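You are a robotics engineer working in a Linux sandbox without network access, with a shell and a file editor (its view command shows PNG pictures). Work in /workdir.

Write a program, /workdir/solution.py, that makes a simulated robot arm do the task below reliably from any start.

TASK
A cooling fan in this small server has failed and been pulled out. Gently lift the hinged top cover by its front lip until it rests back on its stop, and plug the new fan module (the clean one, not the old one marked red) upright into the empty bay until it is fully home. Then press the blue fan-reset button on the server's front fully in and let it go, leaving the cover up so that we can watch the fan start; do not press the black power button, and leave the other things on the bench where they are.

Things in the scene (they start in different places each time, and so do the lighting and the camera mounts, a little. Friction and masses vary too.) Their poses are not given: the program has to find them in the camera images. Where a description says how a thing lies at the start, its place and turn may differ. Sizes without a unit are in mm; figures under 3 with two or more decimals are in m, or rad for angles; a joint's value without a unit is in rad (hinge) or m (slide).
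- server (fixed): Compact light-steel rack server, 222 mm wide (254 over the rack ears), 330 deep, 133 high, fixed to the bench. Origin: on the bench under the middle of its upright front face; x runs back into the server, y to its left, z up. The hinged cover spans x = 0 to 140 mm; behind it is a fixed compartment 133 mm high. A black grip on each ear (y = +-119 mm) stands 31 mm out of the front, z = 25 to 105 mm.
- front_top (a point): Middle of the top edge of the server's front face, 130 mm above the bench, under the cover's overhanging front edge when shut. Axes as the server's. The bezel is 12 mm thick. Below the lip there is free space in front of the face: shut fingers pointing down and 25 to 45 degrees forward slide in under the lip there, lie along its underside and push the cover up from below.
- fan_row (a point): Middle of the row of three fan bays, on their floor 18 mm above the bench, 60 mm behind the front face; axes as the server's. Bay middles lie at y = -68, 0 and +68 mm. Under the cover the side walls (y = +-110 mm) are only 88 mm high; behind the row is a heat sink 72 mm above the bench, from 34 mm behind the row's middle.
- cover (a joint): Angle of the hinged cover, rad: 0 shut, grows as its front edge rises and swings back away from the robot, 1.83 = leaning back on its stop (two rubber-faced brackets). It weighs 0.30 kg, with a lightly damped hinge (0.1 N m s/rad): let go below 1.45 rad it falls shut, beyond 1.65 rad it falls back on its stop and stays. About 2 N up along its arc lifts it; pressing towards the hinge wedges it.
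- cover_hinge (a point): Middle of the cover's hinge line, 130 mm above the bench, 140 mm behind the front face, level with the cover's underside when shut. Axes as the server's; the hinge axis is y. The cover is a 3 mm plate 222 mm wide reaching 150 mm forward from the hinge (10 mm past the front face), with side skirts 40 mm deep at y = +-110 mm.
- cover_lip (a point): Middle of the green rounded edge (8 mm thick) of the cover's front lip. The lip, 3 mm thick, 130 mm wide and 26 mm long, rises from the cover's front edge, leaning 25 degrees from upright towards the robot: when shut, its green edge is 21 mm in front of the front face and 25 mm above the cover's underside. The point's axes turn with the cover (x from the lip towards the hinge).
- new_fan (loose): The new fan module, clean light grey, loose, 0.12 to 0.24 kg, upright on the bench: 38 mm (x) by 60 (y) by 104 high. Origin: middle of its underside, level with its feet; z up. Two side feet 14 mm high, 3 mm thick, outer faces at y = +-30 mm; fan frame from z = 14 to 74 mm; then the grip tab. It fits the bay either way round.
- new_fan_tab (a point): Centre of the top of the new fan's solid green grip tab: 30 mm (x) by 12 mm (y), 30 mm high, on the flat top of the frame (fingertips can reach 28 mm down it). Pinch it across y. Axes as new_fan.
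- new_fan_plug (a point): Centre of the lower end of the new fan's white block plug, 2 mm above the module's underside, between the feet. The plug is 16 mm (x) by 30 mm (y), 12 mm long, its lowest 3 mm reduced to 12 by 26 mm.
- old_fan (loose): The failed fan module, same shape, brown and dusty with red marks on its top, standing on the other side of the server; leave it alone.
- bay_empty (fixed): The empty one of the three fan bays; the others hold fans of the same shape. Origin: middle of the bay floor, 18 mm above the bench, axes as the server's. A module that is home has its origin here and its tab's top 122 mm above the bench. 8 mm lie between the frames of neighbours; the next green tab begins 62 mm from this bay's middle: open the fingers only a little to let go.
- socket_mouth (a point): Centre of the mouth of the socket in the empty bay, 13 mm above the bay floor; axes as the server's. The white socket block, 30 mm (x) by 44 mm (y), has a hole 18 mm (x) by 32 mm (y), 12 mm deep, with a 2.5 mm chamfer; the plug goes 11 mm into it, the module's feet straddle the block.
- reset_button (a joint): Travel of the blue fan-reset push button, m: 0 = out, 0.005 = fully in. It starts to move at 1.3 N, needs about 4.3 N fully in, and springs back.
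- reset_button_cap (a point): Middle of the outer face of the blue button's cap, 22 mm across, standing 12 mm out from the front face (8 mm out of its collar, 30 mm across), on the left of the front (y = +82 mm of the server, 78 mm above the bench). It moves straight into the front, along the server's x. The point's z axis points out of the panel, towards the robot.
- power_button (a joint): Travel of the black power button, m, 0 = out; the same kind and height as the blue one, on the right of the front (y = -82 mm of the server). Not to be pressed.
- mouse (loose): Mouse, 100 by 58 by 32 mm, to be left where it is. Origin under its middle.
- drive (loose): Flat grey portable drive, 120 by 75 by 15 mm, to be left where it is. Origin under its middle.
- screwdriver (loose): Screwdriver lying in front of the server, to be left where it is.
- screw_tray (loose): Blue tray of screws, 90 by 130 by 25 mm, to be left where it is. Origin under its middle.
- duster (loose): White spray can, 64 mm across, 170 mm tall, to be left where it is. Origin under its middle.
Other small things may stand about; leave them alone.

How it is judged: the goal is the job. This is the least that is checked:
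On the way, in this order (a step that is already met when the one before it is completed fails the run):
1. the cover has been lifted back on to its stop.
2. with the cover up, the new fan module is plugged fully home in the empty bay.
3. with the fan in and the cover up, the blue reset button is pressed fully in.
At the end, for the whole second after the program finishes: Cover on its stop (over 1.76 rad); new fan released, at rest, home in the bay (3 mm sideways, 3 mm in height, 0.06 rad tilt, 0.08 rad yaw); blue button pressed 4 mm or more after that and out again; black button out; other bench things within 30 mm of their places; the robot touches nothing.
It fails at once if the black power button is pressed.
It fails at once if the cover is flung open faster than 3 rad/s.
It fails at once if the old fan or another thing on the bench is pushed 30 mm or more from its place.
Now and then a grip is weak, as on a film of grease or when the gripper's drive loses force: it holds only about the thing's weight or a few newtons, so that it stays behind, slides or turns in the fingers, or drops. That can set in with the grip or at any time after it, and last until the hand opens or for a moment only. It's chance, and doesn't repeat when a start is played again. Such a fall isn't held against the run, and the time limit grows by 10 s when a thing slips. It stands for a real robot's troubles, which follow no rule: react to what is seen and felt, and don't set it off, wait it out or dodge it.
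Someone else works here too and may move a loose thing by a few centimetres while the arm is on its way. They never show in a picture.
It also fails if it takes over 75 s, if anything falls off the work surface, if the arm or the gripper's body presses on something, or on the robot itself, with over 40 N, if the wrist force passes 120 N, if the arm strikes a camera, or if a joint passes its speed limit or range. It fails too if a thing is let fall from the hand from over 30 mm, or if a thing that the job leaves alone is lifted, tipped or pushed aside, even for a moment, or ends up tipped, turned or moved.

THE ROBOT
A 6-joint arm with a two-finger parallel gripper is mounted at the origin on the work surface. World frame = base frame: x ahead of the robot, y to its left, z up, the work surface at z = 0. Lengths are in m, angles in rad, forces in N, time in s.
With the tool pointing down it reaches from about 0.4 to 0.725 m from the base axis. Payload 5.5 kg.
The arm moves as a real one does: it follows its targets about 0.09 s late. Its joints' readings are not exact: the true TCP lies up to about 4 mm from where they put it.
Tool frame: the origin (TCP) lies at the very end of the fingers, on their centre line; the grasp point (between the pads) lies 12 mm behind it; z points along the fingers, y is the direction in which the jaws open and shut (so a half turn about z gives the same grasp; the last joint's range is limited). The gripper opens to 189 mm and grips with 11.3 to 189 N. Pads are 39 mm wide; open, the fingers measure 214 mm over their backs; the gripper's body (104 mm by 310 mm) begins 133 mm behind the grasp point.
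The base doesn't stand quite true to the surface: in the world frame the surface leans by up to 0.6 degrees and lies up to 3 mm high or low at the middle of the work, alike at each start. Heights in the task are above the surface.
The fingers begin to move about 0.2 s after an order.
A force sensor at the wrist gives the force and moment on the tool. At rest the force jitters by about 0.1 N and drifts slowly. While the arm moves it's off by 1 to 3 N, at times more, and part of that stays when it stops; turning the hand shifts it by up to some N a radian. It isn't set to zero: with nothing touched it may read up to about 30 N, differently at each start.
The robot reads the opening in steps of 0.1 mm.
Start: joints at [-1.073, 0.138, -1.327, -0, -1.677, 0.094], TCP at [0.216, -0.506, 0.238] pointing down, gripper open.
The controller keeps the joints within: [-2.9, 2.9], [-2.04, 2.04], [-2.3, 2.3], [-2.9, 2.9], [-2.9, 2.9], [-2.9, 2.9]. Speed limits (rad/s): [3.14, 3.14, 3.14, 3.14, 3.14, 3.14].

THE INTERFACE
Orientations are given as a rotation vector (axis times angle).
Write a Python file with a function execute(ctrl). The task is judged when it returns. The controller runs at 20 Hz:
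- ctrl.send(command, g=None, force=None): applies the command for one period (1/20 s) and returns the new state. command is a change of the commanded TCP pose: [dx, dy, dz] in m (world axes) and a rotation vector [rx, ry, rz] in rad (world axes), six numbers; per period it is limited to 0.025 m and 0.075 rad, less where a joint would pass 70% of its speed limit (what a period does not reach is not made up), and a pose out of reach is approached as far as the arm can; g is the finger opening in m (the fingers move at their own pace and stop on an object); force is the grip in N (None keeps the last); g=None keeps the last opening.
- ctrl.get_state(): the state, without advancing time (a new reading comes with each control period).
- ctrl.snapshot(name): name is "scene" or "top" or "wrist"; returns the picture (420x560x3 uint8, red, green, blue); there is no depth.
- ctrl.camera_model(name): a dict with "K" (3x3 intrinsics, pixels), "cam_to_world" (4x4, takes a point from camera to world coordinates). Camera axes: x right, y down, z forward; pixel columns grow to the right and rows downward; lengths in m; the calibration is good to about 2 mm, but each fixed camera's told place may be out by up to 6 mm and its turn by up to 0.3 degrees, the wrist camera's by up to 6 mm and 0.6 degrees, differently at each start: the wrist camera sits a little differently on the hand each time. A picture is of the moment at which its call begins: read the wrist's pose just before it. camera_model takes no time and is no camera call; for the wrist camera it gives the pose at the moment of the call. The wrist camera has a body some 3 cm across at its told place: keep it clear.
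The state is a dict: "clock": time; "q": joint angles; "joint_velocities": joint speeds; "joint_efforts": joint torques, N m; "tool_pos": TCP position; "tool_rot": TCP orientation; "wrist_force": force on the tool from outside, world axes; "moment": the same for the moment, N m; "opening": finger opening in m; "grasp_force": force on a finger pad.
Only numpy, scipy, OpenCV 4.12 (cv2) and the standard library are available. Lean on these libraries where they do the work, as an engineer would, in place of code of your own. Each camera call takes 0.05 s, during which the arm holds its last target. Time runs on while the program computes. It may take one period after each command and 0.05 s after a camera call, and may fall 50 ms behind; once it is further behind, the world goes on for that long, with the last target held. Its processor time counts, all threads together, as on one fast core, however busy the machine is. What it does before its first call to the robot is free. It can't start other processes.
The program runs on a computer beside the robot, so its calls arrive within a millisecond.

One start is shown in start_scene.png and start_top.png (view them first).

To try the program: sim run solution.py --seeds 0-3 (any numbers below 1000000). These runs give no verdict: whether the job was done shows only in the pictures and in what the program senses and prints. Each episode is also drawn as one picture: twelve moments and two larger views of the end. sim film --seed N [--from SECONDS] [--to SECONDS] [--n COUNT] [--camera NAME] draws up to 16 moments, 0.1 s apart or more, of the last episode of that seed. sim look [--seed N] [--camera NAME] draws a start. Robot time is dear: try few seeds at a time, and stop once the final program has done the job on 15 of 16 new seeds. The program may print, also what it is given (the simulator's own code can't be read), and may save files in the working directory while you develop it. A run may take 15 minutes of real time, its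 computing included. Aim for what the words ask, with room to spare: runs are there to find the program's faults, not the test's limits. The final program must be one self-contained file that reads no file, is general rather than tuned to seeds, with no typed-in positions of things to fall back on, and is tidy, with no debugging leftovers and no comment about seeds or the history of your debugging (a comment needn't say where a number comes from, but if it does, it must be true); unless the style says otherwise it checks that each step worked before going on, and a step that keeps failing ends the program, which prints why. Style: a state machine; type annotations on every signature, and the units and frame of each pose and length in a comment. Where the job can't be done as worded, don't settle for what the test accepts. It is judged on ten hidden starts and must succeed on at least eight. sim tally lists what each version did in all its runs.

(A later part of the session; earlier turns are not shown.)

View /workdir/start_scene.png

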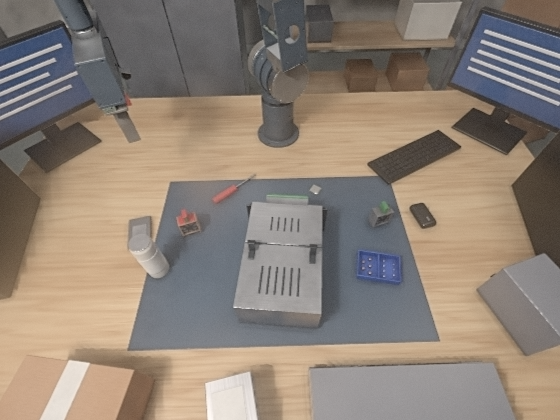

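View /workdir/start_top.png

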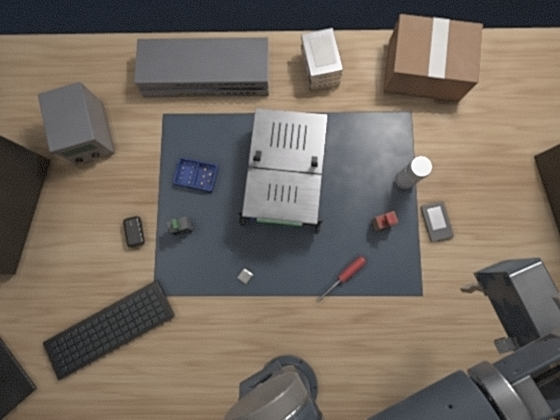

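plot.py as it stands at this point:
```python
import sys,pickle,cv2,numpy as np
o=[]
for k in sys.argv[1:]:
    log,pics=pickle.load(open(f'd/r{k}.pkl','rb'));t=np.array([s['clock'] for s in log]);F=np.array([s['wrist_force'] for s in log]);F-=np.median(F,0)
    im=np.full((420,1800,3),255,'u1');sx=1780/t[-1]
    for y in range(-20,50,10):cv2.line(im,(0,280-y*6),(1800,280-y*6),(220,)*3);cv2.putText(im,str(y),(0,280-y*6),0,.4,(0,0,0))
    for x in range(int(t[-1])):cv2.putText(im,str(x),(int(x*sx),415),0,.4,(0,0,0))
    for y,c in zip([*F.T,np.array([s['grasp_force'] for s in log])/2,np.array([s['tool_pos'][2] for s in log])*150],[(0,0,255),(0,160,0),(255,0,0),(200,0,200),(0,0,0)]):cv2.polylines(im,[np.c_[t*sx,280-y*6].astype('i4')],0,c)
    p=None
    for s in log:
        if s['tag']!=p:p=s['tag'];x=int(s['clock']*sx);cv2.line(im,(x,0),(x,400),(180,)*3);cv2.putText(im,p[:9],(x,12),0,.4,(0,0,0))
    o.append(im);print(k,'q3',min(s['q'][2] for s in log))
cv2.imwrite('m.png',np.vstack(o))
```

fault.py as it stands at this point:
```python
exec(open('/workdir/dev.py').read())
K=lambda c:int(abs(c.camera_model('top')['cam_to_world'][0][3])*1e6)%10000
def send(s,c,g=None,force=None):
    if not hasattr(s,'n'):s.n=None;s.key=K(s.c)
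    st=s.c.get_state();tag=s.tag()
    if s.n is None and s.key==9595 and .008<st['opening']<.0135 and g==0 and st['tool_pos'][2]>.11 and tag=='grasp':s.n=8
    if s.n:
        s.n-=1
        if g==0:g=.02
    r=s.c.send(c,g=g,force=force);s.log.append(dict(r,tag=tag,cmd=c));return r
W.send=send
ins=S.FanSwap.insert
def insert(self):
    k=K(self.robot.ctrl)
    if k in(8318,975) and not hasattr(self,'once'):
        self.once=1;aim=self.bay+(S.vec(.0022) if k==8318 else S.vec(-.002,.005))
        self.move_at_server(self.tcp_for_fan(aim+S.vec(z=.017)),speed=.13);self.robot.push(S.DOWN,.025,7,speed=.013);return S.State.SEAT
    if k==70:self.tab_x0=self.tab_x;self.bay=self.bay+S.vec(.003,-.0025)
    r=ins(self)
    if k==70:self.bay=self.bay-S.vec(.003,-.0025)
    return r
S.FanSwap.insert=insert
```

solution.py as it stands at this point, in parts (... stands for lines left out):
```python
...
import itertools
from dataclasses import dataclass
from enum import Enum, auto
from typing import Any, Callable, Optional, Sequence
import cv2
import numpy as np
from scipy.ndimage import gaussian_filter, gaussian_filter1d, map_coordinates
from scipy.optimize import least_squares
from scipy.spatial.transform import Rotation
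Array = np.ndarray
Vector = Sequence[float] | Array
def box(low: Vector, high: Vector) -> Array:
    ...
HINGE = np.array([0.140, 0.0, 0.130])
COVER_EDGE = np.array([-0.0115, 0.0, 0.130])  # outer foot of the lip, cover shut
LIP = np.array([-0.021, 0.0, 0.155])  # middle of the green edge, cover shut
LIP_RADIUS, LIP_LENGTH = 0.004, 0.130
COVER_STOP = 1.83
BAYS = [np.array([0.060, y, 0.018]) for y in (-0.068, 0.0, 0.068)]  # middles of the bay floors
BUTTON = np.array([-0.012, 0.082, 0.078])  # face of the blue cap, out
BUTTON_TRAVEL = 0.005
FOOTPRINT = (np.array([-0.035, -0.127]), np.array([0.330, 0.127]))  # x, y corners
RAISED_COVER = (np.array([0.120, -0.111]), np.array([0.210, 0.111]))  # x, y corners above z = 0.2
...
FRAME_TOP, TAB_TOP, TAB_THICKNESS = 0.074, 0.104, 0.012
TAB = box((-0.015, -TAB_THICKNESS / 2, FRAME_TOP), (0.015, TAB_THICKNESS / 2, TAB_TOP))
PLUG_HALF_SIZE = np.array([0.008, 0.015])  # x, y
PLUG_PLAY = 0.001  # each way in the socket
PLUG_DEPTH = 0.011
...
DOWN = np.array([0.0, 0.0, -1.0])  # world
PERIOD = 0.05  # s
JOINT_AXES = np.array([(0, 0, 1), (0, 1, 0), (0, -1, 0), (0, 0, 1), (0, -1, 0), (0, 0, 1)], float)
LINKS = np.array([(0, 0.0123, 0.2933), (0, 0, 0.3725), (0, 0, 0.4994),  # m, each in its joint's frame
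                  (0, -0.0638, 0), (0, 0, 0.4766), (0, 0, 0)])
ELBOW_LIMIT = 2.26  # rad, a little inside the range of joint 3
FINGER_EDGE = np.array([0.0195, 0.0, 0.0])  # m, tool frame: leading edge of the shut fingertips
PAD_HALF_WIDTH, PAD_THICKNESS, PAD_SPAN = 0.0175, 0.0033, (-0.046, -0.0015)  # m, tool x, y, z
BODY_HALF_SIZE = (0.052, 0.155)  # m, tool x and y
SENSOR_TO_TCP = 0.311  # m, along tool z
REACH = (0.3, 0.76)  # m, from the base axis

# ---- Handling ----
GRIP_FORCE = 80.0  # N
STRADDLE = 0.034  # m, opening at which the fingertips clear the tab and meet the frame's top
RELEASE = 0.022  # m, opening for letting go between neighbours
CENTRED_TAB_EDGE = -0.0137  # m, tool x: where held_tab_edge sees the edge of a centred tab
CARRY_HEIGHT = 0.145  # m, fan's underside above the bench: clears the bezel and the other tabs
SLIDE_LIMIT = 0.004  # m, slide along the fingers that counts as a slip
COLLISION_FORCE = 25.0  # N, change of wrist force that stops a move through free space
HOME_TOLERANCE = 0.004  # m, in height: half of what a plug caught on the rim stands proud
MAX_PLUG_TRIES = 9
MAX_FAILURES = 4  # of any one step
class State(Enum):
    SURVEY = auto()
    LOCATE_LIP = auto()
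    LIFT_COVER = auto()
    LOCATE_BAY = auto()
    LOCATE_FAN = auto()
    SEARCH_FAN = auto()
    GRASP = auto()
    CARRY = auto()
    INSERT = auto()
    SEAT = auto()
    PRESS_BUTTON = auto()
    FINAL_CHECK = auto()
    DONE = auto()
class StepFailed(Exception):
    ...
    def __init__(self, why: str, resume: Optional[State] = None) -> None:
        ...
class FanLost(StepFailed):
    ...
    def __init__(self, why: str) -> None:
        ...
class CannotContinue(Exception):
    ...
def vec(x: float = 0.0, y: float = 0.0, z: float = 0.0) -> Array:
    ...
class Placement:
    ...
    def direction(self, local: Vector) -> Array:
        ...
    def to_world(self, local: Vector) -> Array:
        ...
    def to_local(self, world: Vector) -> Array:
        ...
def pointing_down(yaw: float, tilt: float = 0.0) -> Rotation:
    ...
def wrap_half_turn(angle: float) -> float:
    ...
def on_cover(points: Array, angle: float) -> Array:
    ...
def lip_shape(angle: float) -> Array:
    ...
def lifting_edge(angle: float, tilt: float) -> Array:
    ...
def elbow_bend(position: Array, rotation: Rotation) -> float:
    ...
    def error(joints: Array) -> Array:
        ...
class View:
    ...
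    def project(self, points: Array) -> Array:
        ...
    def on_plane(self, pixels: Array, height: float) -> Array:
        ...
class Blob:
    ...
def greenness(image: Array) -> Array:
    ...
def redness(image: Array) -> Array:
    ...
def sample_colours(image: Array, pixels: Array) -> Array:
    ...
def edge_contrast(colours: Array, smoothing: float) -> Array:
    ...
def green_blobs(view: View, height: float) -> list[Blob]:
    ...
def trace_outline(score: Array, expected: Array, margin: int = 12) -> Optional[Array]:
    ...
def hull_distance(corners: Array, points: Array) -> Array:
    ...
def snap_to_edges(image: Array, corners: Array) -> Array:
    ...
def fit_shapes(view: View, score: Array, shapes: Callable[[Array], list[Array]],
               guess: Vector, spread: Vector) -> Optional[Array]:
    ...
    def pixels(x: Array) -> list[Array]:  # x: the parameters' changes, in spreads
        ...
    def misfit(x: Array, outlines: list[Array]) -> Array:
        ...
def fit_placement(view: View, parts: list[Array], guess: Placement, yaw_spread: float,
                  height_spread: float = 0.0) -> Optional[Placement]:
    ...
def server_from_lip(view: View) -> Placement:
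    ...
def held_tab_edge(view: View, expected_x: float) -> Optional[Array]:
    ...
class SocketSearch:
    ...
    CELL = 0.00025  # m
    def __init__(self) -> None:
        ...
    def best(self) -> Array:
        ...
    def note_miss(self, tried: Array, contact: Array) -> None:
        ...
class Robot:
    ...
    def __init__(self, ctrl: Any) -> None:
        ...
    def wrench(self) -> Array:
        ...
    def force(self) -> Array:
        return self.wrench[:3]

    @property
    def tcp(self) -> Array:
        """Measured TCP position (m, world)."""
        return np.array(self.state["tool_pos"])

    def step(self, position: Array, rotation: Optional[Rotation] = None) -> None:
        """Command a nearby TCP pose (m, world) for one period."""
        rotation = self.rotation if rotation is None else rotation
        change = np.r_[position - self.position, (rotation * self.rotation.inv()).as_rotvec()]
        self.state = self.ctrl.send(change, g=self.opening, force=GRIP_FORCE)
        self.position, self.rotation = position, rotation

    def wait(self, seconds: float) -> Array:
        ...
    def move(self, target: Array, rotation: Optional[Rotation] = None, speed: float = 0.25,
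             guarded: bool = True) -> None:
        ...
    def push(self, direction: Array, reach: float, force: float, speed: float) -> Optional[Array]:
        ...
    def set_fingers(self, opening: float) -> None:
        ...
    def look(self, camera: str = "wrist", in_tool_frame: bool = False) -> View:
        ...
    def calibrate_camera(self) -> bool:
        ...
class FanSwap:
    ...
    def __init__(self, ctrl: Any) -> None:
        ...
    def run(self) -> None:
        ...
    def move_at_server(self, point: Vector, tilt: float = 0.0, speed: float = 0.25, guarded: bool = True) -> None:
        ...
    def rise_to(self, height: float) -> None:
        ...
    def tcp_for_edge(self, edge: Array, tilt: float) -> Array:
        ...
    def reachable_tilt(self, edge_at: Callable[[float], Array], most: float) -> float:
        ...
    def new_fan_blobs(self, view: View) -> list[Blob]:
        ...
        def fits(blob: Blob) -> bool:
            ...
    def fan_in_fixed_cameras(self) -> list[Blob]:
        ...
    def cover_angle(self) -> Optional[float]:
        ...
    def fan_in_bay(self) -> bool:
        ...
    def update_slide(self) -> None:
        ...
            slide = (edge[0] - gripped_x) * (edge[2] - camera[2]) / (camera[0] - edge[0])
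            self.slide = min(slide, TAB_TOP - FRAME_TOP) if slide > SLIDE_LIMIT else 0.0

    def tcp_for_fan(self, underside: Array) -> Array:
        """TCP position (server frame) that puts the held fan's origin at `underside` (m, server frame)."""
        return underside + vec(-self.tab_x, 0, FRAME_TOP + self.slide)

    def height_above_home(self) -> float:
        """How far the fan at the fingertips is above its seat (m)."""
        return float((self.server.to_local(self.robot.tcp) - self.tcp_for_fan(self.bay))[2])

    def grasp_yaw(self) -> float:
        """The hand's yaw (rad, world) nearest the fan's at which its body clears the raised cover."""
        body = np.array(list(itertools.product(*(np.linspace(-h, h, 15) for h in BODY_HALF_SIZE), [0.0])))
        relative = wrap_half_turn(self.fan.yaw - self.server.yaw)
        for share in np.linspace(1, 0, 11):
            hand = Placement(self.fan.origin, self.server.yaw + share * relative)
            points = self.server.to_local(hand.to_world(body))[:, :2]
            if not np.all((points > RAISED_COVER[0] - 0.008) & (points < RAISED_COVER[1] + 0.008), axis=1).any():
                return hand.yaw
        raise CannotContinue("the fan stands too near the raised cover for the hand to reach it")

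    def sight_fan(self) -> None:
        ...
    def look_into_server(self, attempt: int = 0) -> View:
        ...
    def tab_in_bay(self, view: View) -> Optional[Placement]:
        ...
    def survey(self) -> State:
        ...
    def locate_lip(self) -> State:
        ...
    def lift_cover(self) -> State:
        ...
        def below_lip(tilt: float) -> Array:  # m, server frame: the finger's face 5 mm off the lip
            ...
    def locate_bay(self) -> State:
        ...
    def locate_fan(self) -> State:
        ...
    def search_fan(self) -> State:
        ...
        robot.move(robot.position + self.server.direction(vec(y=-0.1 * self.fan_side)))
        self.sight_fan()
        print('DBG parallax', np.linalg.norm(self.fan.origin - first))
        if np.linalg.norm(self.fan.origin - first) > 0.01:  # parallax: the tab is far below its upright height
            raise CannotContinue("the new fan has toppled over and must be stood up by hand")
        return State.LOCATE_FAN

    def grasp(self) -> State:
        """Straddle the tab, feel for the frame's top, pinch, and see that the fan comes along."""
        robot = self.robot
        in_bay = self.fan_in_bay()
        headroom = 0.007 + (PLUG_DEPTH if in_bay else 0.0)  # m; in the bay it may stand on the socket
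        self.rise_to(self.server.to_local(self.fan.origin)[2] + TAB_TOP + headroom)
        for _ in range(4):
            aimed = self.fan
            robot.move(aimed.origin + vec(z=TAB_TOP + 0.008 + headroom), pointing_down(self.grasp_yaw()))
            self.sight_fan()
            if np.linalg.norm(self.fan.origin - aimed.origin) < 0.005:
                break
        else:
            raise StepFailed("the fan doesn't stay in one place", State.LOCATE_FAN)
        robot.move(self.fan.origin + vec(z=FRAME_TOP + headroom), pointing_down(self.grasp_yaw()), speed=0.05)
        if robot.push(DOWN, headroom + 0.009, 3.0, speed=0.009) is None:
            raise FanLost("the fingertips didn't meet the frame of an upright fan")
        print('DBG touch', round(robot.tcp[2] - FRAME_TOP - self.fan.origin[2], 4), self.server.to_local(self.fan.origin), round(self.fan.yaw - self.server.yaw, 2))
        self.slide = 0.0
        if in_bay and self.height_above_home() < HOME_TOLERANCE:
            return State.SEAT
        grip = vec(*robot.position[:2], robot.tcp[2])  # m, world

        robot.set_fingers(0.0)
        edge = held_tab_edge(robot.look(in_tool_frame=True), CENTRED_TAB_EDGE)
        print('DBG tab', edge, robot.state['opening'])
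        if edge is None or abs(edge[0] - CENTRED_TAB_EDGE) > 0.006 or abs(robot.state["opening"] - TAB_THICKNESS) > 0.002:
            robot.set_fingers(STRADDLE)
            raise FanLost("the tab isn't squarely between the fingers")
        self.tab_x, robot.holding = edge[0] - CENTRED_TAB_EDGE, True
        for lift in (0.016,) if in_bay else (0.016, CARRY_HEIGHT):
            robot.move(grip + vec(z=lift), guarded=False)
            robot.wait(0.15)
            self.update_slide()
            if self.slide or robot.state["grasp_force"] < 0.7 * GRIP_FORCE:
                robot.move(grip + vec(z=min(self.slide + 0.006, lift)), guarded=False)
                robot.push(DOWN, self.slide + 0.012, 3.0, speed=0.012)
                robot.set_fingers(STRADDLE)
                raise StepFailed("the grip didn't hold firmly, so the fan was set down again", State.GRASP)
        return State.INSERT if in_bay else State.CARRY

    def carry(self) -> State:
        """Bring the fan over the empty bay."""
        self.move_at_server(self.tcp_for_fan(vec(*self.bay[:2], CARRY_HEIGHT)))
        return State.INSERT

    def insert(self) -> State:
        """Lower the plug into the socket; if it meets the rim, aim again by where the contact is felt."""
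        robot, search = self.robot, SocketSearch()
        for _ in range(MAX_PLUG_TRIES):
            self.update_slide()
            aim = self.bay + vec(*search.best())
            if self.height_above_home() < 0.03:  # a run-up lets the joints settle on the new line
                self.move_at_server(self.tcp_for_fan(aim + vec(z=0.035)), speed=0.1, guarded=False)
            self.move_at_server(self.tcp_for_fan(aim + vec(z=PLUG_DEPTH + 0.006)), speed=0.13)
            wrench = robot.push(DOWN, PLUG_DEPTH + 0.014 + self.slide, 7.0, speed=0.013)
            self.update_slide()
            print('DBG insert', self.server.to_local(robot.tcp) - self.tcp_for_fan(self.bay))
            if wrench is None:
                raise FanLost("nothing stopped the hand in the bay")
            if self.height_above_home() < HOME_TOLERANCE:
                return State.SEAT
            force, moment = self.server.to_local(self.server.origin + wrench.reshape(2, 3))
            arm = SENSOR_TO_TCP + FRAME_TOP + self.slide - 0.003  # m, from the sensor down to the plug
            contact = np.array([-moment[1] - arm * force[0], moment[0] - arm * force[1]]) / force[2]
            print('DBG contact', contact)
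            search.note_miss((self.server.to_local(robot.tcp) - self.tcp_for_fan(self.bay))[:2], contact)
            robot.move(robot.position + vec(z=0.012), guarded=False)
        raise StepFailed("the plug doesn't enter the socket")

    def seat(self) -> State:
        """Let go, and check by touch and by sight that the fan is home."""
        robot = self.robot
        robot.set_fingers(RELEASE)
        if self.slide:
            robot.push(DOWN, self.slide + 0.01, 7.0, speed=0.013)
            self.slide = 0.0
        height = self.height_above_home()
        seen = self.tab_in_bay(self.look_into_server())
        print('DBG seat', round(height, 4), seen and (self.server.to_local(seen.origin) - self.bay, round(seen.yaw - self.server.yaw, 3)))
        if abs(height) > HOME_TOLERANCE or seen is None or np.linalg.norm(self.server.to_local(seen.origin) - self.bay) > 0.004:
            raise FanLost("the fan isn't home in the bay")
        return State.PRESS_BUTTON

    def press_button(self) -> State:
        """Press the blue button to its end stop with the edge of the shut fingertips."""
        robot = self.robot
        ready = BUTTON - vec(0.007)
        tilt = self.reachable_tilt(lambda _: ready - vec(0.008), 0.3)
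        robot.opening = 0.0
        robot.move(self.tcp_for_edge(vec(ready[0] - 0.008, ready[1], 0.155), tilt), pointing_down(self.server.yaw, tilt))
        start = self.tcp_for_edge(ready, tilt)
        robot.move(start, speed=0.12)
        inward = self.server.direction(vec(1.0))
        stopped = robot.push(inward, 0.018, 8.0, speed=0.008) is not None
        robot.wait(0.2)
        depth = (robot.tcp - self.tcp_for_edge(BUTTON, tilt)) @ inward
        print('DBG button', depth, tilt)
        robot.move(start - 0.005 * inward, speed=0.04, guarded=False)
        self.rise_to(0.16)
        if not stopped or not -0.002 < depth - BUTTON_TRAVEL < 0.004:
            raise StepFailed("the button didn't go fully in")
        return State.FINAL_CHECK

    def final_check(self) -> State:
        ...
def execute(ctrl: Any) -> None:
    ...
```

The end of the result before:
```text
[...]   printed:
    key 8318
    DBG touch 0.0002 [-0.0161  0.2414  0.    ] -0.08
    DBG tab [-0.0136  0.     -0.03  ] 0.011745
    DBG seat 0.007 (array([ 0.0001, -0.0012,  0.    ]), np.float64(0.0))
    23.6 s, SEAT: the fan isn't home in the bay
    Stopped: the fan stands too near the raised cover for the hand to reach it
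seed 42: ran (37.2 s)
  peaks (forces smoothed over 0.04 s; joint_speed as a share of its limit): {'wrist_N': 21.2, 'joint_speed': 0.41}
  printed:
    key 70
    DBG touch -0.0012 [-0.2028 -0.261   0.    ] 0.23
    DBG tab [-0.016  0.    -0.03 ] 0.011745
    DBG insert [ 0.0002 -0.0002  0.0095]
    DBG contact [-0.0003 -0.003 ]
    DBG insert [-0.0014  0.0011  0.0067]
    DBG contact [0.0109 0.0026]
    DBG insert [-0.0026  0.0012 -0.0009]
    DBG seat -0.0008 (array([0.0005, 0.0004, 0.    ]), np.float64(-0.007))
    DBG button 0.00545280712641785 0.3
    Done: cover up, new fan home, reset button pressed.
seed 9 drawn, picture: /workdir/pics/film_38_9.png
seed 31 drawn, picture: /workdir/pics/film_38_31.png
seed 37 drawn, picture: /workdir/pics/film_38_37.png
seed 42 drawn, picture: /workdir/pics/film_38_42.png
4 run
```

```bash
cd /workdir; python3 - <<'E'
exec(open('ed.py').read())
rep("""        body = np.array(list(""","""        if self.fan_in_bay():
            return self.server.yaw
        body = np.array(list(""")
save()
E
sed -i 's/S.vec(-.002,.005)/S.vec(-.0022,-.002)/' fault.py; python3 - <<'E'
import pickle,cv2
log,pics=pickle.load(open('/workdir/d/r975.pkl','rb'));im=[p for n,p in pics.items() if 'seat' in n][0][0]
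cv2.imwrite('/workdir/m.png',cv2.resize(im[60:260,130:430,::-1],None,fx=3,fy=3,interpolation=cv2.INTER_CUBIC))
E
sim run fault.py --seeds 31,37 | grep -v -e "DBG cover" -e "DBG bay" | cut -c1-220
```

View /workdir/m.png

```text
seed 31: ran (29.45 s)
  peaks (forces smoothed over 0.04 s; joint_speed as a share of its limit): {'wrist_N': 17.72, 'joint_speed': 0.42}; upsets: ['new_fan was moved 18 mm at 1.1 s']
  printed:
    key 975
    DBG touch -0.0012 [-0.1122 -0.211   0.    ] 0.04
    DBG tab [-0.0142  0.     -0.03  ] 0.011745
    DBG seat 0.0067 None
    23.9 s, SEAT: the fan isn't home in the bay
    24.9 s, SEARCH_FAN: the new fan is neither in its bay nor on the bench
    25.9 s, SEARCH_FAN: the new fan is neither in its bay nor on the bench
    26.9 s, SEARCH_FAN: the new fan is neither in its bay nor on the bench
    Stopped: SEARCH_FAN keeps failing: the new fan is neither in its bay nor on the bench
seed 37: ran (45.2 s)
  peaks (forces smoothed over 0.04 s; joint_speed as a share of its limit): {'wrist_N': 83.96, 'joint_speed': 0.39}
  printed:
    key 8318
    DBG touch 0.0002 [-0.0161  0.2414  0.    ] -0.08
    DBG tab [-0.0136  0.     -0.03  ] 0.011745
    20.4 s, GRASP: the grip didn't hold firmly, so the fan was set down again
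    DBG touch 0.0002 [-0.0139  0.241   0.    ] -0.11
    DBG tab [-0.0148  0.     -0.03  ] 0.011745
    DBG seat 0.007 (array([ 0.    , -0.0008,  0.    ]), np.float64(0.019))
    30.6 s, SEAT: the fan isn't home in the bay
    DBG touch -0.0006 [0.0613 0.0668 0.018 ] -0.03
    DBG seat -0.0007 (array([ 0.0001, -0.0009,  0.    ]), np.float64(0.024))
    DBG button 0.004940687839899367 0.3
    Done: cover up, new fan home, reset button pressed.
seed 31 drawn, picture: /workdir/pics/film_40_31.png
seed 37 drawn, picture: /workdir/pics/film_40_37.png
2 run
```

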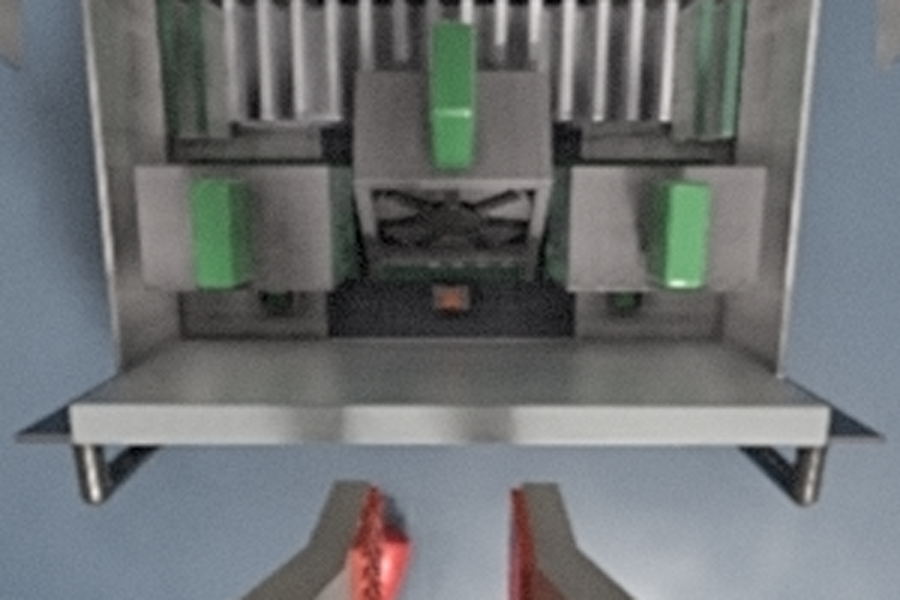

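```bash
cd /workdir; python3 plot.py 8318; python3 -c "
import pickle,numpy as np
np.set_printoptions(precision=1,suppress=True,linewidth=200)
log,pics=pickle.load(open('d/r8318.pkl','rb'))
F=np.array([s['wrist_force'] for s in log]);F-=np.median(F,0);i=np.linalg.norm(F,axis=1).argmax()
c=np.cumsum([s['cmd'][:3] for s in log],0)+log[0]['tool_pos']
for j in range(i-16,i+8):s=log[j];print(round(s['clock'],2),s['tag'],c[j]*1e3,s['tool_pos']*1e3,F[j],s['opening'])
"
```

View /workdir/m.png

```text
8318 q3 -2.2294614195481874
35.75 grasp [577.6  70.4  92.1] [577.6  70.3  93.2] [ 0.3 -0.   0.3] 0.03393
35.8 grasp [577.6  70.4  91.6] [577.6  70.3  92.7] [ 0.2 -0.3  0.2] 0.03393
35.85 grasp [577.6  70.4  91.2] [577.6  70.3  92.3] [ 0.2 -0.2  0.3] 0.03393
35.9 grasp [577.6  70.4  90.7] [577.6  70.3  91.8] [ 0.2 -0.  -0. ] 0.03393
35.95 grasp [577.6  70.4  90.3] [577.8  70.3  91.5] [-0.2  0.7  9.1] 0.034075
36.0 grasp [577.6  70.4  90.3] [577.9  70.4  91.5] [-2.1  0.8 14. ] 0.034075
36.05 grasp [577.6  70.4  90.3] [577.9  70.4  91.5] [-2.2  0.8 14.5] 0.034075
36.1 grasp [577.6  70.4  90.3] [577.9  70.4  91.5] [-2.4  0.9 14.5] 0.034075
36.15 grasp [577.6  70.4  90.3] [577.9  70.4  91.5] [-2.6  0.8 14.6] 0.034075
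36.2 seat [577.6  70.4  90.3] [577.9  70.4  91.5] [-2.5  0.9 14.7] 0.034075
36.25 seat [577.6  70.4  90.3] [577.9  70.4  91.5] [-2.5  0.8 14.6] 0.034075
36.3 seat [577.6  70.4  90.3] [577.9  70.4  91.5] [-2.5  0.8 14.6] 0.034075
36.35 seat [577.6  70.4  90.3] [577.9  70.4  91.5] [-2.5  0.9 14.5] 0.034075
36.4 seat [577.6  70.4  90.3] [578.3  71.6  91.7] [-8.4 46.2 61.3] 0.028275
36.45 seat [577.6  70.4  90.3] [578.2  73.7  91.4] [-7.6 49.2 61.4] 0.024505
36.5 seat [577.6  70.4  90.3] [578.2  74.3  91.4] [-7.7 50.8 66.1] 0.023345
36.55 seat [577.6  70.4  90.3] [578.2  74.5  91.3] [-7.7 51.  66.8] 0.022765
36.6 seat [577.6  70.4  90.3] [578.2  74.6  91.3] [-7.7 50.9 66.5] 0.02262
36.65 seat [577.6  70.4  91.7] [578.2  74.6  91.3] [-7.7 50.7 66.2] 0.02262
36.7 seat [577.6  70.4  95.8] [578.2  74.6  91.4] [-9.4 49.5 62.3] 0.02262
36.75 seat [577.6  70.4 102.3] [577.9  74.2  92. ] [ 2.6 18.9 20.7] 0.022475
36.8 seat [577.6  70.4 110.7] [575.3  71.8  93.6] [-0.  -1.6 -4.4] 0.022185
36.85 seat [577.6  70.4 120.2] [573.3  70.4  98.6] [-1.  -0.8 -4.5] 0.02204
36.9 seat [577.6  70.4 130.1] [573.1  70.2 106.9] [-0.1 -0.3 -2.4] 0.02204
```

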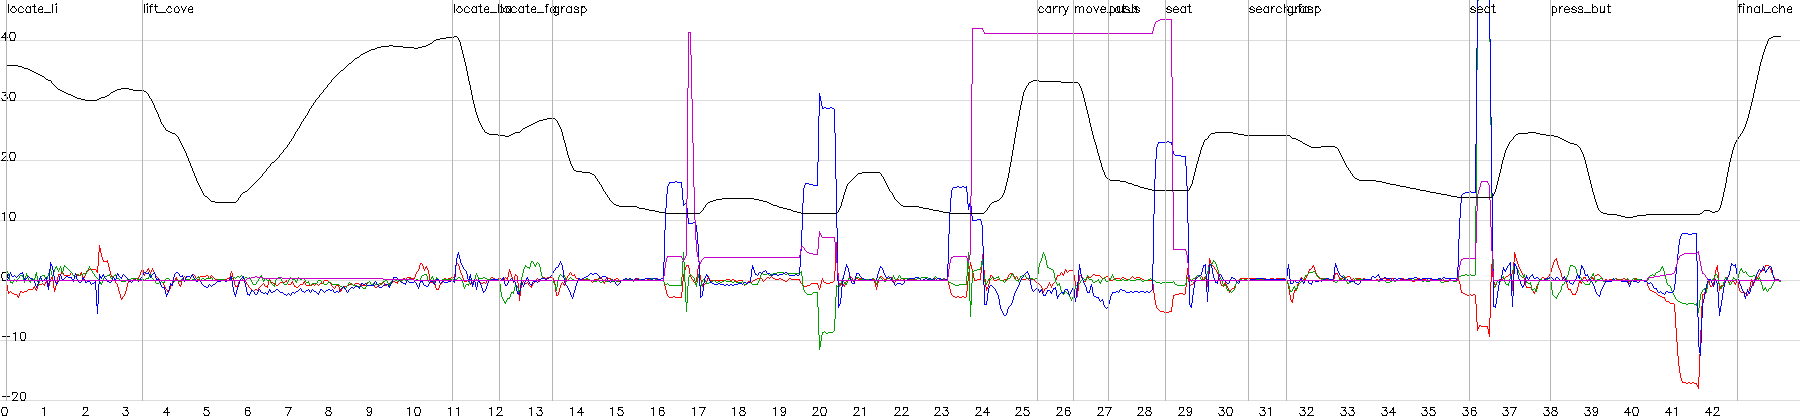

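```bash
cd /workdir; python3 - <<'E'
exec(open('ed.py').read())
rep("STRADDLE = 0.034  # m, opening at which the fingertips clear the tab and meet the frame's top\n","STRADDLE = 0.034  # m, opening for coming down around the tab\nLOOSE = 0.018  # m, opening for touching the frame's top: fingers that travel far while pressing on it jam\n")
between("    def grasp(","    def press_button",'''    def grasp(self) -> State:
        """Straddle the tab, feel for the frame's top, pinch, and see that the fan comes along."""
        robot, in_bay = self.robot, self.fan_in_bay()
        headroom = 0.007 + (PLUG_DEPTH if in_bay else 0.0)  # m; in the bay it may stand on the socket
        self.rise_to(self.server.to_local(self.fan.origin)[2] + TAB_TOP + headroom)
        robot.opening = STRADDLE
        for _ in range(3):
            aimed = self.fan
            robot.move(aimed.origin + vec(z=TAB_TOP + 0.008 + headroom), pointing_down(self.grasp_yaw()))
            self.sight_fan()
            if np.linalg.norm(self.fan.origin - aimed.origin) < 0.005:
                break
        else:
            raise FanLost("the fan doesn't stay in one place")
        robot.move(self.fan.origin + vec(z=FRAME_TOP + headroom), pointing_down(self.grasp_yaw()), speed=0.05)
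        robot.opening = LOOSE
        if robot.push(DOWN, headroom + 0.009, 4.0, speed=0.009) is None:
            raise FanLost("the fingertips didn't meet the frame of an upright fan")
        self.slide = 0.0
        if in_bay:
            return State.SEAT

        grip = vec(*robot.position[:2], robot.tcp[2])  # m, world
        self.pinch()
        for lift in (0.016, CARRY_HEIGHT):
            robot.move(grip + vec(z=lift), guarded=False)
            robot.wait(0.15)
            self.update_slide()
            if self.slide or robot.grip_is_weak:
                robot.move(grip + vec(z=min(self.slide + 0.006, lift)), guarded=False)
                robot.push(DOWN, self.slide + 0.012, 4.0, speed=0.012)
                robot.set_fingers(RELEASE)
                raise StepFailed("the grip didn't hold firmly, so the fan was set down again")
        return State.CARRY

    def carry(self) -> State:
        """Bring the fan over the empty bay."""
        self.move_at_server(self.tcp_for_fan(vec(*self.bay[:2], CARRY_HEIGHT)))
        self.update_slide()
        return State.INSERT

    def insert(self) -> State:
        """Lower the plug into the socket; if it meets the rim, aim again by where the contact is felt."""
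        robot, search = self.robot, SocketSearch()
        for _ in range(MAX_PLUG_TRIES):
            aim, slide_before, in_bay = self.bay + vec(*search.best()), self.slide, self.height_above_home() < 0.03
            if in_bay:
                robot.move(robot.position + vec(z=0.014), guarded=False)
                robot.wait(0.1)
                self.update_slide()
            stayed_behind = self.slide > slide_before + SLIDE_LIMIT
            if not stayed_behind:
                if in_bay:  # a run-up lets the joints settle on the new line
                    self.move_at_server(self.tcp_for_fan(aim + vec(z=0.035)), speed=0.1, guarded=False)
                self.move_at_server(self.tcp_for_fan(aim + vec(z=PLUG_DEPTH + 0.006)), speed=0.13)
            wrench = robot.push(DOWN, PLUG_DEPTH + 0.016 + self.slide, 7.0, speed=0.013)
            self.update_slide()
            print('DBG insert', self.offset_from_home(), self.slide)
            if wrench is None:
                raise FanLost("nothing stopped the hand in the bay")
            if self.height_above_home() < HOME_TOLERANCE:
                return State.SEAT
            search.note_miss(self.offset_from_home()[:2], self.plug_contact(wrench))
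            if (stayed_behind or robot.grip_is_weak) and not self.slide:  # the fingertips steady it meanwhile
                robot.set_fingers(LOOSE)
                self.pinch()
        raise StepFailed("the plug doesn't enter the socket")

    def seat(self) -> State:
        """Let go, and check by touch and by sight that the fan is home."""
        robot = self.robot
        robot.set_fingers(LOOSE)
        if self.slide:
            reach, self.slide = self.slide + 0.008, 0.0
            robot.push(DOWN, reach, 7.0, speed=0.013)
        height = self.height_above_home()
        if height > HOME_TOLERANCE:
            self.pinch()
            raise StepFailed("the fan stands proud of its seat", State.INSERT)
        robot.opening = RELEASE
        robot.wait(0.3)
        seen = self.tab_in_bay(self.look_into_server())
        print('DBG seat', round(height, 4), seen and (self.server.to_local(seen.origin) - self.bay, round(seen.yaw - self.server.yaw, 3)))
        if height < -HOME_TOLERANCE or seen is None or np.linalg.norm(self.server.to_local(seen.origin) - self.bay) > 0.004:
            raise FanLost("the fan isn't home in the bay")
        return State.PRESS_BUTTON

''')
between("    def height_above_home","    def grasp_yaw",'''    def offset_from_home(self) -> Array:
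        """Where the fan in the fingers is, from its seat (m, server axes)."""
        return self.server.to_local(self.robot.tcp) - self.tcp_for_fan(self.bay)

    def height_above_home(self) -> float:
        return float(self.offset_from_home()[2])

    def plug_contact(self, wrench: Array) -> Array:
        """Where a contact's wrench (N, N m; world axes) acts, from the plug's middle (m, server x and y)."""
        force, moment = self.server.to_local(self.server.origin + wrench.reshape(2, 3))
        arm = SENSOR_TO_TCP + FRAME_TOP + self.slide - 0.003  # m, from the sensor down to the plug's lower end
        return np.array([-moment[1] - arm * force[0], moment[0] - arm * force[1]]) / force[2] - (self.tab_x, 0.0)

    def pinch(self) -> None:
        """With the fingertips on the frame's top, shut them on the tab and see where it lies between them."""
        robot = self.robot
        robot.set_fingers(0.0)
        edge = held_tab_edge(robot.look(in_tool_frame=True), CENTRED_TAB_EDGE)
        self.tab_x = 0.0 if edge is None else edge[0] - CENTRED_TAB_EDGE
        if abs(self.tab_x) > 0.008 or abs(robot.state["opening"] - TAB_THICKNESS) > 0.002:
            raise FanLost("the tab isn't squarely between the fingers")
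        robot.holding = True

''')
rep('''    def step(self, position''','''    @property
    def grip_is_weak(self) -> bool:
        return self.state["grasp_force"] < 0.7 * GRIP_FORCE

    def step(self, position''')
save()
E
cat > fault.py <<'E'
exec(open('/workdir/dev.py').read())
K=lambda c:int(abs(c.camera_model('top')['cam_to_world'][0][3])*1e6)%10000
ins=S.FanSwap.insert
def insert(self):
    k=K(self.robot.ctrl)
    if k==975 and not hasattr(self,'once'):
        self.once=1;aim=self.bay+S.vec(-.0022,-.002)
        self.move_at_server(self.tcp_for_fan(aim+S.vec(z=.017)),speed=.13);self.robot.push(S.DOWN,.025,7,speed=.013);return S.State.SEAT
    if k==70:
        self.tab_x-=.003
        r=self.robot;c=r.ctrl;old=c.send;st={'n':0,'hit':0}
        def send(cmd,g=None,force=None):
            if cmd[2]>0 and r.tcp[2]<.11 and not st['hit']:st['hit']=1;print('FAULT')
            if st['hit']==1 and g>0:st['hit']=2
            return old(cmd,g=.0126 if st['hit']==1 else g,force=force)
        c.send=send
    return ins(self)
S.FanSwap.insert=insert
E
sim run fault.py --seeds 31,42 | grep -v -e "DBG cover" -e "DBG bay" | cut -c1-220; sed -n '/^class Robot/,/def grasp(/p' solution.py
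```

```text
seed 31: ran (35.4 s)
  peaks (forces smoothed over 0.04 s; joint_speed as a share of its limit): {'wrist_N': 23.47, 'joint_speed': 0.42}; upsets: ['new_fan was moved 18 mm at 1.1 s']
  printed:
    key 975
    22.8 s, SEAT: the fan stands proud of its seat
    DBG insert [ 0.0003 -0.0004 -0.001 ] 0.0
    DBG seat -0.0009 (array([ 0.0011, -0.0005,  0.    ]), np.float64(-0.015))
    DBG button 0.0067959251123260655 0.3
    Done: cover up, new fan home, reset button pressed.
seed 42: ran (41.9 s)
  peaks (forces smoothed over 0.04 s; joint_speed as a share of its limit): {'wrist_N': 31.18, 'joint_speed': 0.41}
  printed:
    key 70
    20.9 s, GRASP: the grip didn't hold firmly, so the fan was set down again
    DBG insert [0.0002 0.0003 0.0043] 0.005243943909124266
    FAULT
    DBG insert [ 0.0005 -0.0004 -0.001 ] 0.0
    DBG seat -0.0009 (array([-0.0009,  0.0005,  0.    ]), np.float64(-0.008))
    DBG button 0.005533804256562834 0.3
    Done: cover up, new fan home, reset button pressed.
seed 31 drawn, picture: /workdir/pics/film_42_31.png
seed 42 drawn, picture: /workdir/pics/film_42_42.png
2 run
class Robot:
    """The arm, gripper and cameras. `position` (m) and `rotation` are the commanded TCP pose, world frame."""

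    def __init__(self, ctrl: Any) -> None:
        self.ctrl = ctrl
        self.state = ctrl.get_state()
        self.position = np.array(self.state["tool_pos"])
        self.rotation = Rotation.from_rotvec(self.state["tool_rot"])
        self.opening: Optional[float] = None  # m, as ordered
        self.holding = False
        self.camera_shift = np.zeros(3)  # m, tool frame: the wrist camera's true place less its told place

    @property
    def wrench(self) -> Array:
        """Wrist force (N) and moment (N m) in world axes, with the sensor's offset."""
        return np.r_[self.state["wrist_force"], self.state["moment"]]

    @property
    def force(self) -> Array:
        return self.wrench[:3]

    @property
    def tcp(self) -> Array:
        """Measured TCP position (m, world)."""
        return np.array(self.state["tool_pos"])

    @property
    def grip_is_weak(self) -> bool:
        return self.state["grasp_force"] < 0.7 * GRIP_FORCE

    def step(self, position: Array, rotation: Optional[Rotation] = None) -> None:
        """Command a nearby TCP pose (m, world) for one period."""
        rotation = self.rotation if rotation is None else rotation
        change = np.r_[position - self.position, (rotation * self.rotation.inv()).as_rotvec()]
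        self.state = self.ctrl.send(change, g=self.opening, force=GRIP_FORCE)
        self.position, self.rotation = position, rotation

    def wait(self, seconds: float) -> Array:
        """Hold still; returns the mean wrench of the last periods."""
        wrenches = []
        for _ in range(round(seconds / PERIOD)):
            self.step(self.position)
            wrenches.append(self.wrench)
        return np.mean(wrenches[-3:], axis=0)

    def move(self, target: Array, rotation: Optional[Rotation] = None, speed: float = 0.25,
             guarded: bool = True) -> None:
        """Move smoothly in a line to a TCP pose (m, world) at a mean `speed` (m/s)."""
        start, start_rotation, start_force = self.position, self.rotation, self.force
        turn = np.zeros(3) if rotation is None else (rotation * start_rotation.inv()).as_rotvec()
        distance = np.linalg.norm(target - start)
        duration = max(distance / speed, np.sqrt(distance / 0.25), np.linalg.norm(turn) / 0.6, 0.2)
        trail = [start]
        for share in (1 - np.cos(np.linspace(0, np.pi, int(duration / PERIOD) + 2)[1:])) / 2:
            self.step(start + share * (target - start), Rotation.from_rotvec(share * turn) * start_rotation)
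            trail.append(self.position)
            if self.holding and self.state["opening"] < TAB_THICKNESS / 2:
                raise FanLost("the fan fell from the fingers")
            if guarded and np.linalg.norm(self.force - start_force) > COLLISION_FORCE:
                self.move(trail[max(len(trail) - 7, 0)], guarded=False)
                raise StepFailed("the hand met something on its way")

    def push(self, direction: Array, reach: float, force: float, speed: float) -> Optional[Array]:
        """Advance along a unit `direction` (world) at `speed` (m/s) until resisted by `force` (N).

        Returns the wrench of the contact, or None if there was none within `reach` (m).
        """
        offset, start = self.wait(0.3), self.position
        while (self.position - start) @ direction < reach:
            if (offset[:3] - self.force) @ direction > force:
                contact = self.wait(0.2) - offset
                if -contact[:3] @ direction > force:
                    return contact
            self.step(self.position + direction * speed * PERIOD)
        return None

    def set_fingers(self, opening: float) -> None:
        """Order an opening (m) and wait until the fingers have stopped."""
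        self.opening, self.holding = opening, False
        self.wait(0.3)
        for _ in range(30):
            before = self.state["opening"]
            self.wait(PERIOD)
            if abs(self.state["opening"] - before) < 0.0003:
                return

    def look(self, camera: str = "wrist", in_tool_frame: bool = False) -> View:
        state, model = self.ctrl.get_state(), self.ctrl.camera_model(camera)
        pose, tool = np.array(model["cam_to_world"]), np.eye(4)
        tool[:3, :3], tool[:3, 3] = Rotation.from_rotvec(state["tool_rot"]).as_matrix(), state["tool_pos"]
        if camera == "wrist":
            pose[:3, 3] += tool[:3, :3] @ self.camera_shift
        return View(self.ctrl.snapshot(camera), np.array(model["K"]),
                    np.linalg.inv(tool) @ pose if in_tool_frame else pose)

    def calibrate_camera(self) -> bool:
        """Correct the wrist camera's place from the red pads of the open fingers."""
        view, half = self.look(in_tool_frame=True), self.state["opening"] / 2
        pad = box((-PAD_HALF_WIDTH, half, PAD_SPAN[0]), (PAD_HALF_WIDTH, half + PAD_THICKNESS, PAD_SPAN[1]))
        shift = fit_shapes(view, redness(view.image), lambda x: [pad - x, pad * (1, -1, 1) - x],
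                           np.zeros(3), [0.006] * 3)
        if shift is None or np.abs(self.camera_shift + shift).max() > 0.012:
            return False
        self.camera_shift = self.camera_shift + shift
        return True


# ---------------------------------------------------------------- the job

class FanSwap:
    """The state machine. Each step checks its result and returns the next state, or raises StepFailed."""

    server: Placement
    fan: Placement  # where the new fan last stood
    bay: Array  # m, server frame: middle of the empty bay's floor

    def __init__(self, ctrl: Any) -> None:
        self.robot = Robot(ctrl)
        self.failures = dict.fromkeys(State, 0)
        self.fan_side = 0.0  # sign of the new fan's y in the server frame, once seen
        self.tab_x = 0.0  # m, tool frame: middle of the held tab, as gripped
        self.slide = 0.0  # m, how far the held fan has slid along the fingers

    def run(self) -> None:
        steps = {
            State.SURVEY: self.survey, State.LOCATE_LIP: self.locate_lip, State.LIFT_COVER: self.lift_cover,
            State.LOCATE_BAY: self.locate_bay, State.LOCATE_FAN: self.locate_fan, State.SEARCH_FAN: self.search_fan,
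            State.GRASP: self.grasp, State.CARRY: self.carry, State.INSERT: self.insert, State.SEAT: self.seat,
            State.PRESS_BUTTON: self.press_button, State.FINAL_CHECK: self.final_check,
        }
        state = State.SURVEY
        while state is not State.DONE:
            try:
                state = steps[state]()
            except StepFailed as failure:
                self.failures[state] += 1
                if self.failures[state] >= MAX_FAILURES:
                    raise CannotContinue(f"{state.name} keeps failing: {failure}") from failure
                print(f"{self.robot.state['clock']:.1f} s, {state.name}: {failure}")
                state = failure.resume or state

    # ---- shared pieces ----

    def move_at_server(self, point: Vector, tilt: float = 0.0, speed: float = 0.25, guarded: bool = True) -> None:
        """Move the TCP to a point (m, server frame), the hand square to the server and tilted by `tilt` (rad)."""
        self.robot.move(self.server.to_world(point), pointing_down(self.server.yaw, tilt), speed, guarded)

    def rise_to(self, height: float) -> None:
        """Lift the TCP straight up to at least `height` (m, server frame)."""
        climb = self.server.origin[2] + height - self.robot.position[2]
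        if climb > 0:
            self.robot.move(self.robot.position + vec(z=climb), guarded=False)

    def tcp_for_edge(self, edge: Array, tilt: float) -> Array:
        """TCP position (m, world) that puts FINGER_EDGE at `edge` (m, server frame)."""
        return self.server.to_world(edge) - pointing_down(self.server.yaw, tilt).apply(FINGER_EDGE)

    def reachable_tilt(self, edge_at: Callable[[float], Array], most: float) -> float:
        """Largest tilt up to `most` (rad) with which the arm reaches `edge_at(tilt)` (m, server frame)."""
        tilts = np.linspace(0.1, most, 3)
        bends = [elbow_bend(self.tcp_for_edge(edge_at(t), t), pointing_down(self.server.yaw, t)) for t in tilts]
        return float(np.interp(ELBOW_LIMIT, bends, tilts))

    def new_fan_blobs(self, view: View) -> list[Blob]:
        """Green patches outside the server that have a tab's size and no red marks."""
        def fits(blob: Blob) -> bool:
            place = self.server.to_local(blob.centre)[:2]
            in_server = np.all((place > FOOTPRINT[0]) & (place < FOOTPRINT[1]))
            on_old_fans_side = place[1] * self.fan_side < -FOOTPRINT[1][1]
            return (not in_server and not on_old_fans_side and 0.016 < blob.length < 0.07
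                    and blob.strength > 0.085 and blob.red_share < 0.08)

        return [blob for blob in green_blobs(view, TAB_TOP - 0.008) if fits(blob)]

    def fan_in_fixed_cameras(self) -> list[Blob]:
        return self.new_fan_blobs(self.robot.look("top")) or self.new_fan_blobs(self.robot.look("scene"))

    def cover_angle(self) -> Optional[float]:
        """Angle of the raised cover (rad) from the wrist camera, None if the lip isn't near the stop."""
        view = self.robot.look()
        found = fit_shapes(view, greenness(view.image), lambda x: [self.server.to_world(lip_shape(x[0]) + vec(y=x[1]))],
                           [COVER_STOP, 0.0], [0.1, 0.005])
        return None if found is None else float(found[0])

    def fan_in_bay(self) -> bool:
        return np.abs(self.server.to_local(self.fan.origin) - self.bay)[:2].max() < 0.025

    def update_slide(self) -> None:
        """Measure how far the held fan has slid along the fingers since it was gripped."""
        if self.robot.state["opening"] < TAB_THICKNESS / 2:
            raise FanLost("the fan fell from the fingers")
        view, gripped_x = self.robot.look(in_tool_frame=True), CENTRED_TAB_EDGE + self.tab_x
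        edge, camera = held_tab_edge(view, gripped_x), view.pose[:3, 3]
        if edge is not None:
            slide = (edge[0] - gripped_x) * (edge[2] - camera[2]) / (camera[0] - edge[0])
            self.slide = min(slide, TAB_TOP - FRAME_TOP) if slide > SLIDE_LIMIT else 0.0

    def tcp_for_fan(self, underside: Array) -> Array:
        """TCP position (server frame) that puts the held fan's origin at `underside` (m, server frame)."""
        return underside + vec(-self.tab_x, 0, FRAME_TOP + self.slide)

    def offset_from_home(self) -> Array:
        """Where the fan in the fingers is, from its seat (m, server axes)."""
        return self.server.to_local(self.robot.tcp) - self.tcp_for_fan(self.bay)

    def height_above_home(self) -> float:
        return float(self.offset_from_home()[2])

    def plug_contact(self, wrench: Array) -> Array:
        """Where a contact's wrench (N, N m; world axes) acts, from the plug's middle (m, server x and y)."""
        force, moment = self.server.to_local(self.server.origin + wrench.reshape(2, 3))
        arm = SENSOR_TO_TCP + FRAME_TOP + self.slide - 0.003  # m, from the sensor down to the plug's lower end
        return np.array([-moment[1] - arm * force[0], moment[0] - arm * force[1]]) / force[2] - (self.tab_x, 0.0)

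    def pinch(self) -> None:
        """With the fingertips on the frame's top, shut them on the tab and see where it lies between them."""
        robot = self.robot
        robot.set_fingers(0.0)
        edge = held_tab_edge(robot.look(in_tool_frame=True), CENTRED_TAB_EDGE)
        self.tab_x = 0.0 if edge is None else edge[0] - CENTRED_TAB_EDGE
        if abs(self.tab_x) > 0.008 or abs(robot.state["opening"] - TAB_THICKNESS) > 0.002:
            raise FanLost("the tab isn't squarely between the fingers")
        robot.holding = True

    def grasp_yaw(self) -> float:
        """The hand's yaw (rad, world) nearest the fan's at which its body clears the raised cover."""
        if self.fan_in_bay():
            return self.server.yaw
        body = np.array(list(itertools.product(*(np.linspace(-h, h, 15) for h in BODY_HALF_SIZE), [0.0])))
        relative = wrap_half_turn(self.fan.yaw - self.server.yaw)
        for share in np.linspace(1, 0, 11):
            hand = Placement(self.fan.origin, self.server.yaw + share * relative)
            points = self.server.to_local(hand.to_world(body))[:, :2]
            if not np.all((points > RAISED_COVER[0] - 0.008) & (points < RAISED_COVER[1] + 0.008), axis=1).any():
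                return hand.yaw
        raise CannotContinue("the fan stands too near the raised cover for the hand to reach it")

    def sight_fan(self) -> None:
        """Update the standing fan's placement from the wrist camera."""
        self.robot.wait(0.25)
        view, guess = self.robot.look(), self.fan
        if not self.fan_in_bay():
            blobs = self.new_fan_blobs(view)
            if not blobs:
                raise FanLost("the new fan isn't in sight")
            blob = max(blobs, key=lambda b: b.strength - np.linalg.norm(b.centre - self.fan.origin))
            guess = Placement(vec(*blob.centre[:2], self.fan.origin[2]), blob.heading)
        found = fit_placement(view, [TAB], guess, 0.5)
        if found is None:
            raise FanLost("the fan's tab wasn't recognised")
        self.fan = found

    def look_into_server(self, attempt: int = 0) -> View:
        """A wrist picture from straight above the row of bays; each attempt stands a little differently."""
        self.rise_to(0.16)
        self.robot.opening = STRADDLE
        self.move_at_server((-0.02 - 0.01 * attempt, 0.0, 0.16))
        self.robot.wait(0.3)
        return self.robot.look()

    def tab_in_bay(self, view: View) -> Optional[Placement]:
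        """The new fan's placement (world) if its tab shows in the bay that was empty."""
        home = Placement(self.server.to_world(self.bay), self.server.yaw)
        return fit_placement(view, [TAB], home, 0.1)

    # ---- steps ----

    def survey(self) -> State:
        """Find the server and the new fan roughly, in the top camera."""
        self.server = server_from_lip(self.robot.look("top"))
        fans = self.fan_in_fixed_cameras()
        if not fans:
            raise StepFailed("the new fan isn't in sight")
        self.fan = Placement(vec(*max(fans, key=lambda b: b.strength).centre[:2]), self.server.yaw)
        self.fan_side = np.sign(self.server.to_local(self.fan.origin)[1])
        return State.LOCATE_LIP

    def locate_lip(self) -> State:
        """Calibrate the wrist camera and measure the shut cover's lip with it."""
        robot = self.robot
        robot.opening = 0.12
        aside = 0.01 * self.failures[State.LOCATE_LIP]  # m; a retry looks from a new place
        self.rise_to(0.2)
        self.move_at_server((0.08, aside, 0.2), speed=0.3)  # the pads show against the plain cover
        if not robot.calibrate_camera():
            raise StepFailed("the finger pads weren't recognised")
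        self.move_at_server((-0.06, aside, 0.21))
        robot.wait(0.35)
        view = robot.look()
        found = fit_placement(view, [lip_shape(0.0)], server_from_lip(view), 0.1, height_spread=0.0007)
        if found is None:
            raise StepFailed("the lip wasn't recognised")
        self.server = found
        return State.LIFT_COVER

    def lift_cover(self) -> State:
        """Slide the shut fingers under the lip and carry the cover along its arc on to the stop."""
        robot = self.robot

        def below_lip(tilt: float) -> Array:  # m, server frame: the finger's face 5 mm off the lip
            return lifting_edge(0.0, tilt) - vec(z=0.005 / np.sin(tilt))

        tilt = self.reachable_tilt(below_lip, 0.36)
        rotation = pointing_down(self.server.yaw, tilt)
        entry = self.tcp_for_edge(below_lip(tilt), tilt)
        robot.opening = 0.0
        robot.move(entry + rotation.apply(vec(-0.005, 0, -0.085)), rotation)
        robot.move(entry, speed=0.08)
        offset = robot.wait(0.3)[:3]
        robot.move(self.tcp_for_edge(lifting_edge(0.0, tilt), tilt), speed=0.03)

        angle, relief = 0.0, 0.0  # rad; m by which the fingers have given way from the hinge
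        last = COVER_STOP - 0.07
        while angle < last:
            angle += PERIOD * np.interp(angle, [0.0, 0.4, last - 0.2, last], [0.2, 0.5, 0.5, 0.2])
            outward = self.server.direction((-np.cos(angle), 0, np.sin(angle)))
            felt = robot.force - offset
            relief += 4e-5 * max(felt @ outward - 4.0, 0.0)
            if np.linalg.norm(felt) > COLLISION_FORCE:
                robot.move(robot.position + 0.04 * outward, speed=0.05, guarded=False)
                raise StepFailed("the cover is wedged", State.LOCATE_LIP)
            robot.step(self.tcp_for_edge(lifting_edge(angle, tilt), tilt) + relief * outward)

        self.move_at_server((0.07, 0.0, 0.27), tilt=0.2)
        for _ in range(3):
            robot.wait(0.25)
            angle = self.cover_angle()
            if angle is not None and angle > COVER_STOP - 0.04:
                print('DBG cover', angle, tilt, relief, self.server, robot.camera_shift)
                return State.LOCATE_BAY
        raise StepFailed("the cover isn't on its stop", State.LOCATE_LIP)

    def locate_bay(self) -> State:
        """See which bay has no tab, and refine the server's placement from the other two."""
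        view = self.look_into_server(self.failures[State.LOCATE_BAY])
        score = greenness(view.image)
        pixels = view.project(self.server.to_world(np.array(BAYS) + vec(z=TAB_TOP)))
        green = [cv2.getRectSubPix(score, (5, 11), tuple(pixel)).mean() for pixel in pixels]
        empty, *full = np.argsort(green)
        if green[empty] > 0.6 * green[full[0]]:
            raise StepFailed("no bay looks empty")
        found = fit_placement(view, [TAB + BAYS[i] for i in full], self.server, 0.002)
        if found is None:
            raise StepFailed("the tabs of the fitted fans weren't recognised")
        print('DBG bay', np.round(green, 2), found)
        self.server, self.bay = found, BAYS[empty]
        self.fan.origin[2] = self.server.origin[2]
        return State.LOCATE_FAN

    def locate_fan(self) -> State:
        """Look at the fan from above the place where it was last seen."""
        self.robot.opening = STRADDLE
        self.rise_to(0.16)
        hover = Placement(self.fan.origin, self.server.yaw).to_world((-0.03, 0.0, 0.18))
        self.robot.move(hover, pointing_down(self.server.yaw))
        self.sight_fan()
        return State.GRASP

    def search_fan(self) -> State:
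        """After a fall or a loss from sight: find the fan in the bay, or standing on the bench."""
        robot = self.robot
        robot.set_fingers(STRADDLE)
        view = self.look_into_server(self.failures[State.SEARCH_FAN])
        in_bay = self.tab_in_bay(view)
        if in_bay is not None:
            self.fan = in_bay
            return State.GRASP
        blobs = self.new_fan_blobs(view) or self.fan_in_fixed_cameras()
        if not blobs:
            raise StepFailed("the new fan is neither in its bay nor on the bench")
        centre = max(blobs, key=lambda b: b.strength).centre
        self.fan = Placement(vec(*centre[:2], self.server.origin[2]), self.server.yaw)
        self.locate_fan()
        first = self.fan.origin
        robot.move(robot.position + self.server.direction(vec(y=-0.1 * self.fan_side)))
        self.sight_fan()
        print('DBG parallax', np.linalg.norm(self.fan.origin - first))
        if np.linalg.norm(self.fan.origin - first) > 0.01:  # parallax: the tab is far below its upright height
            raise CannotContinue("the new fan has toppled over and must be stood up by hand")
        return State.LOCATE_FAN

    def grasp(self) -> State:
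```

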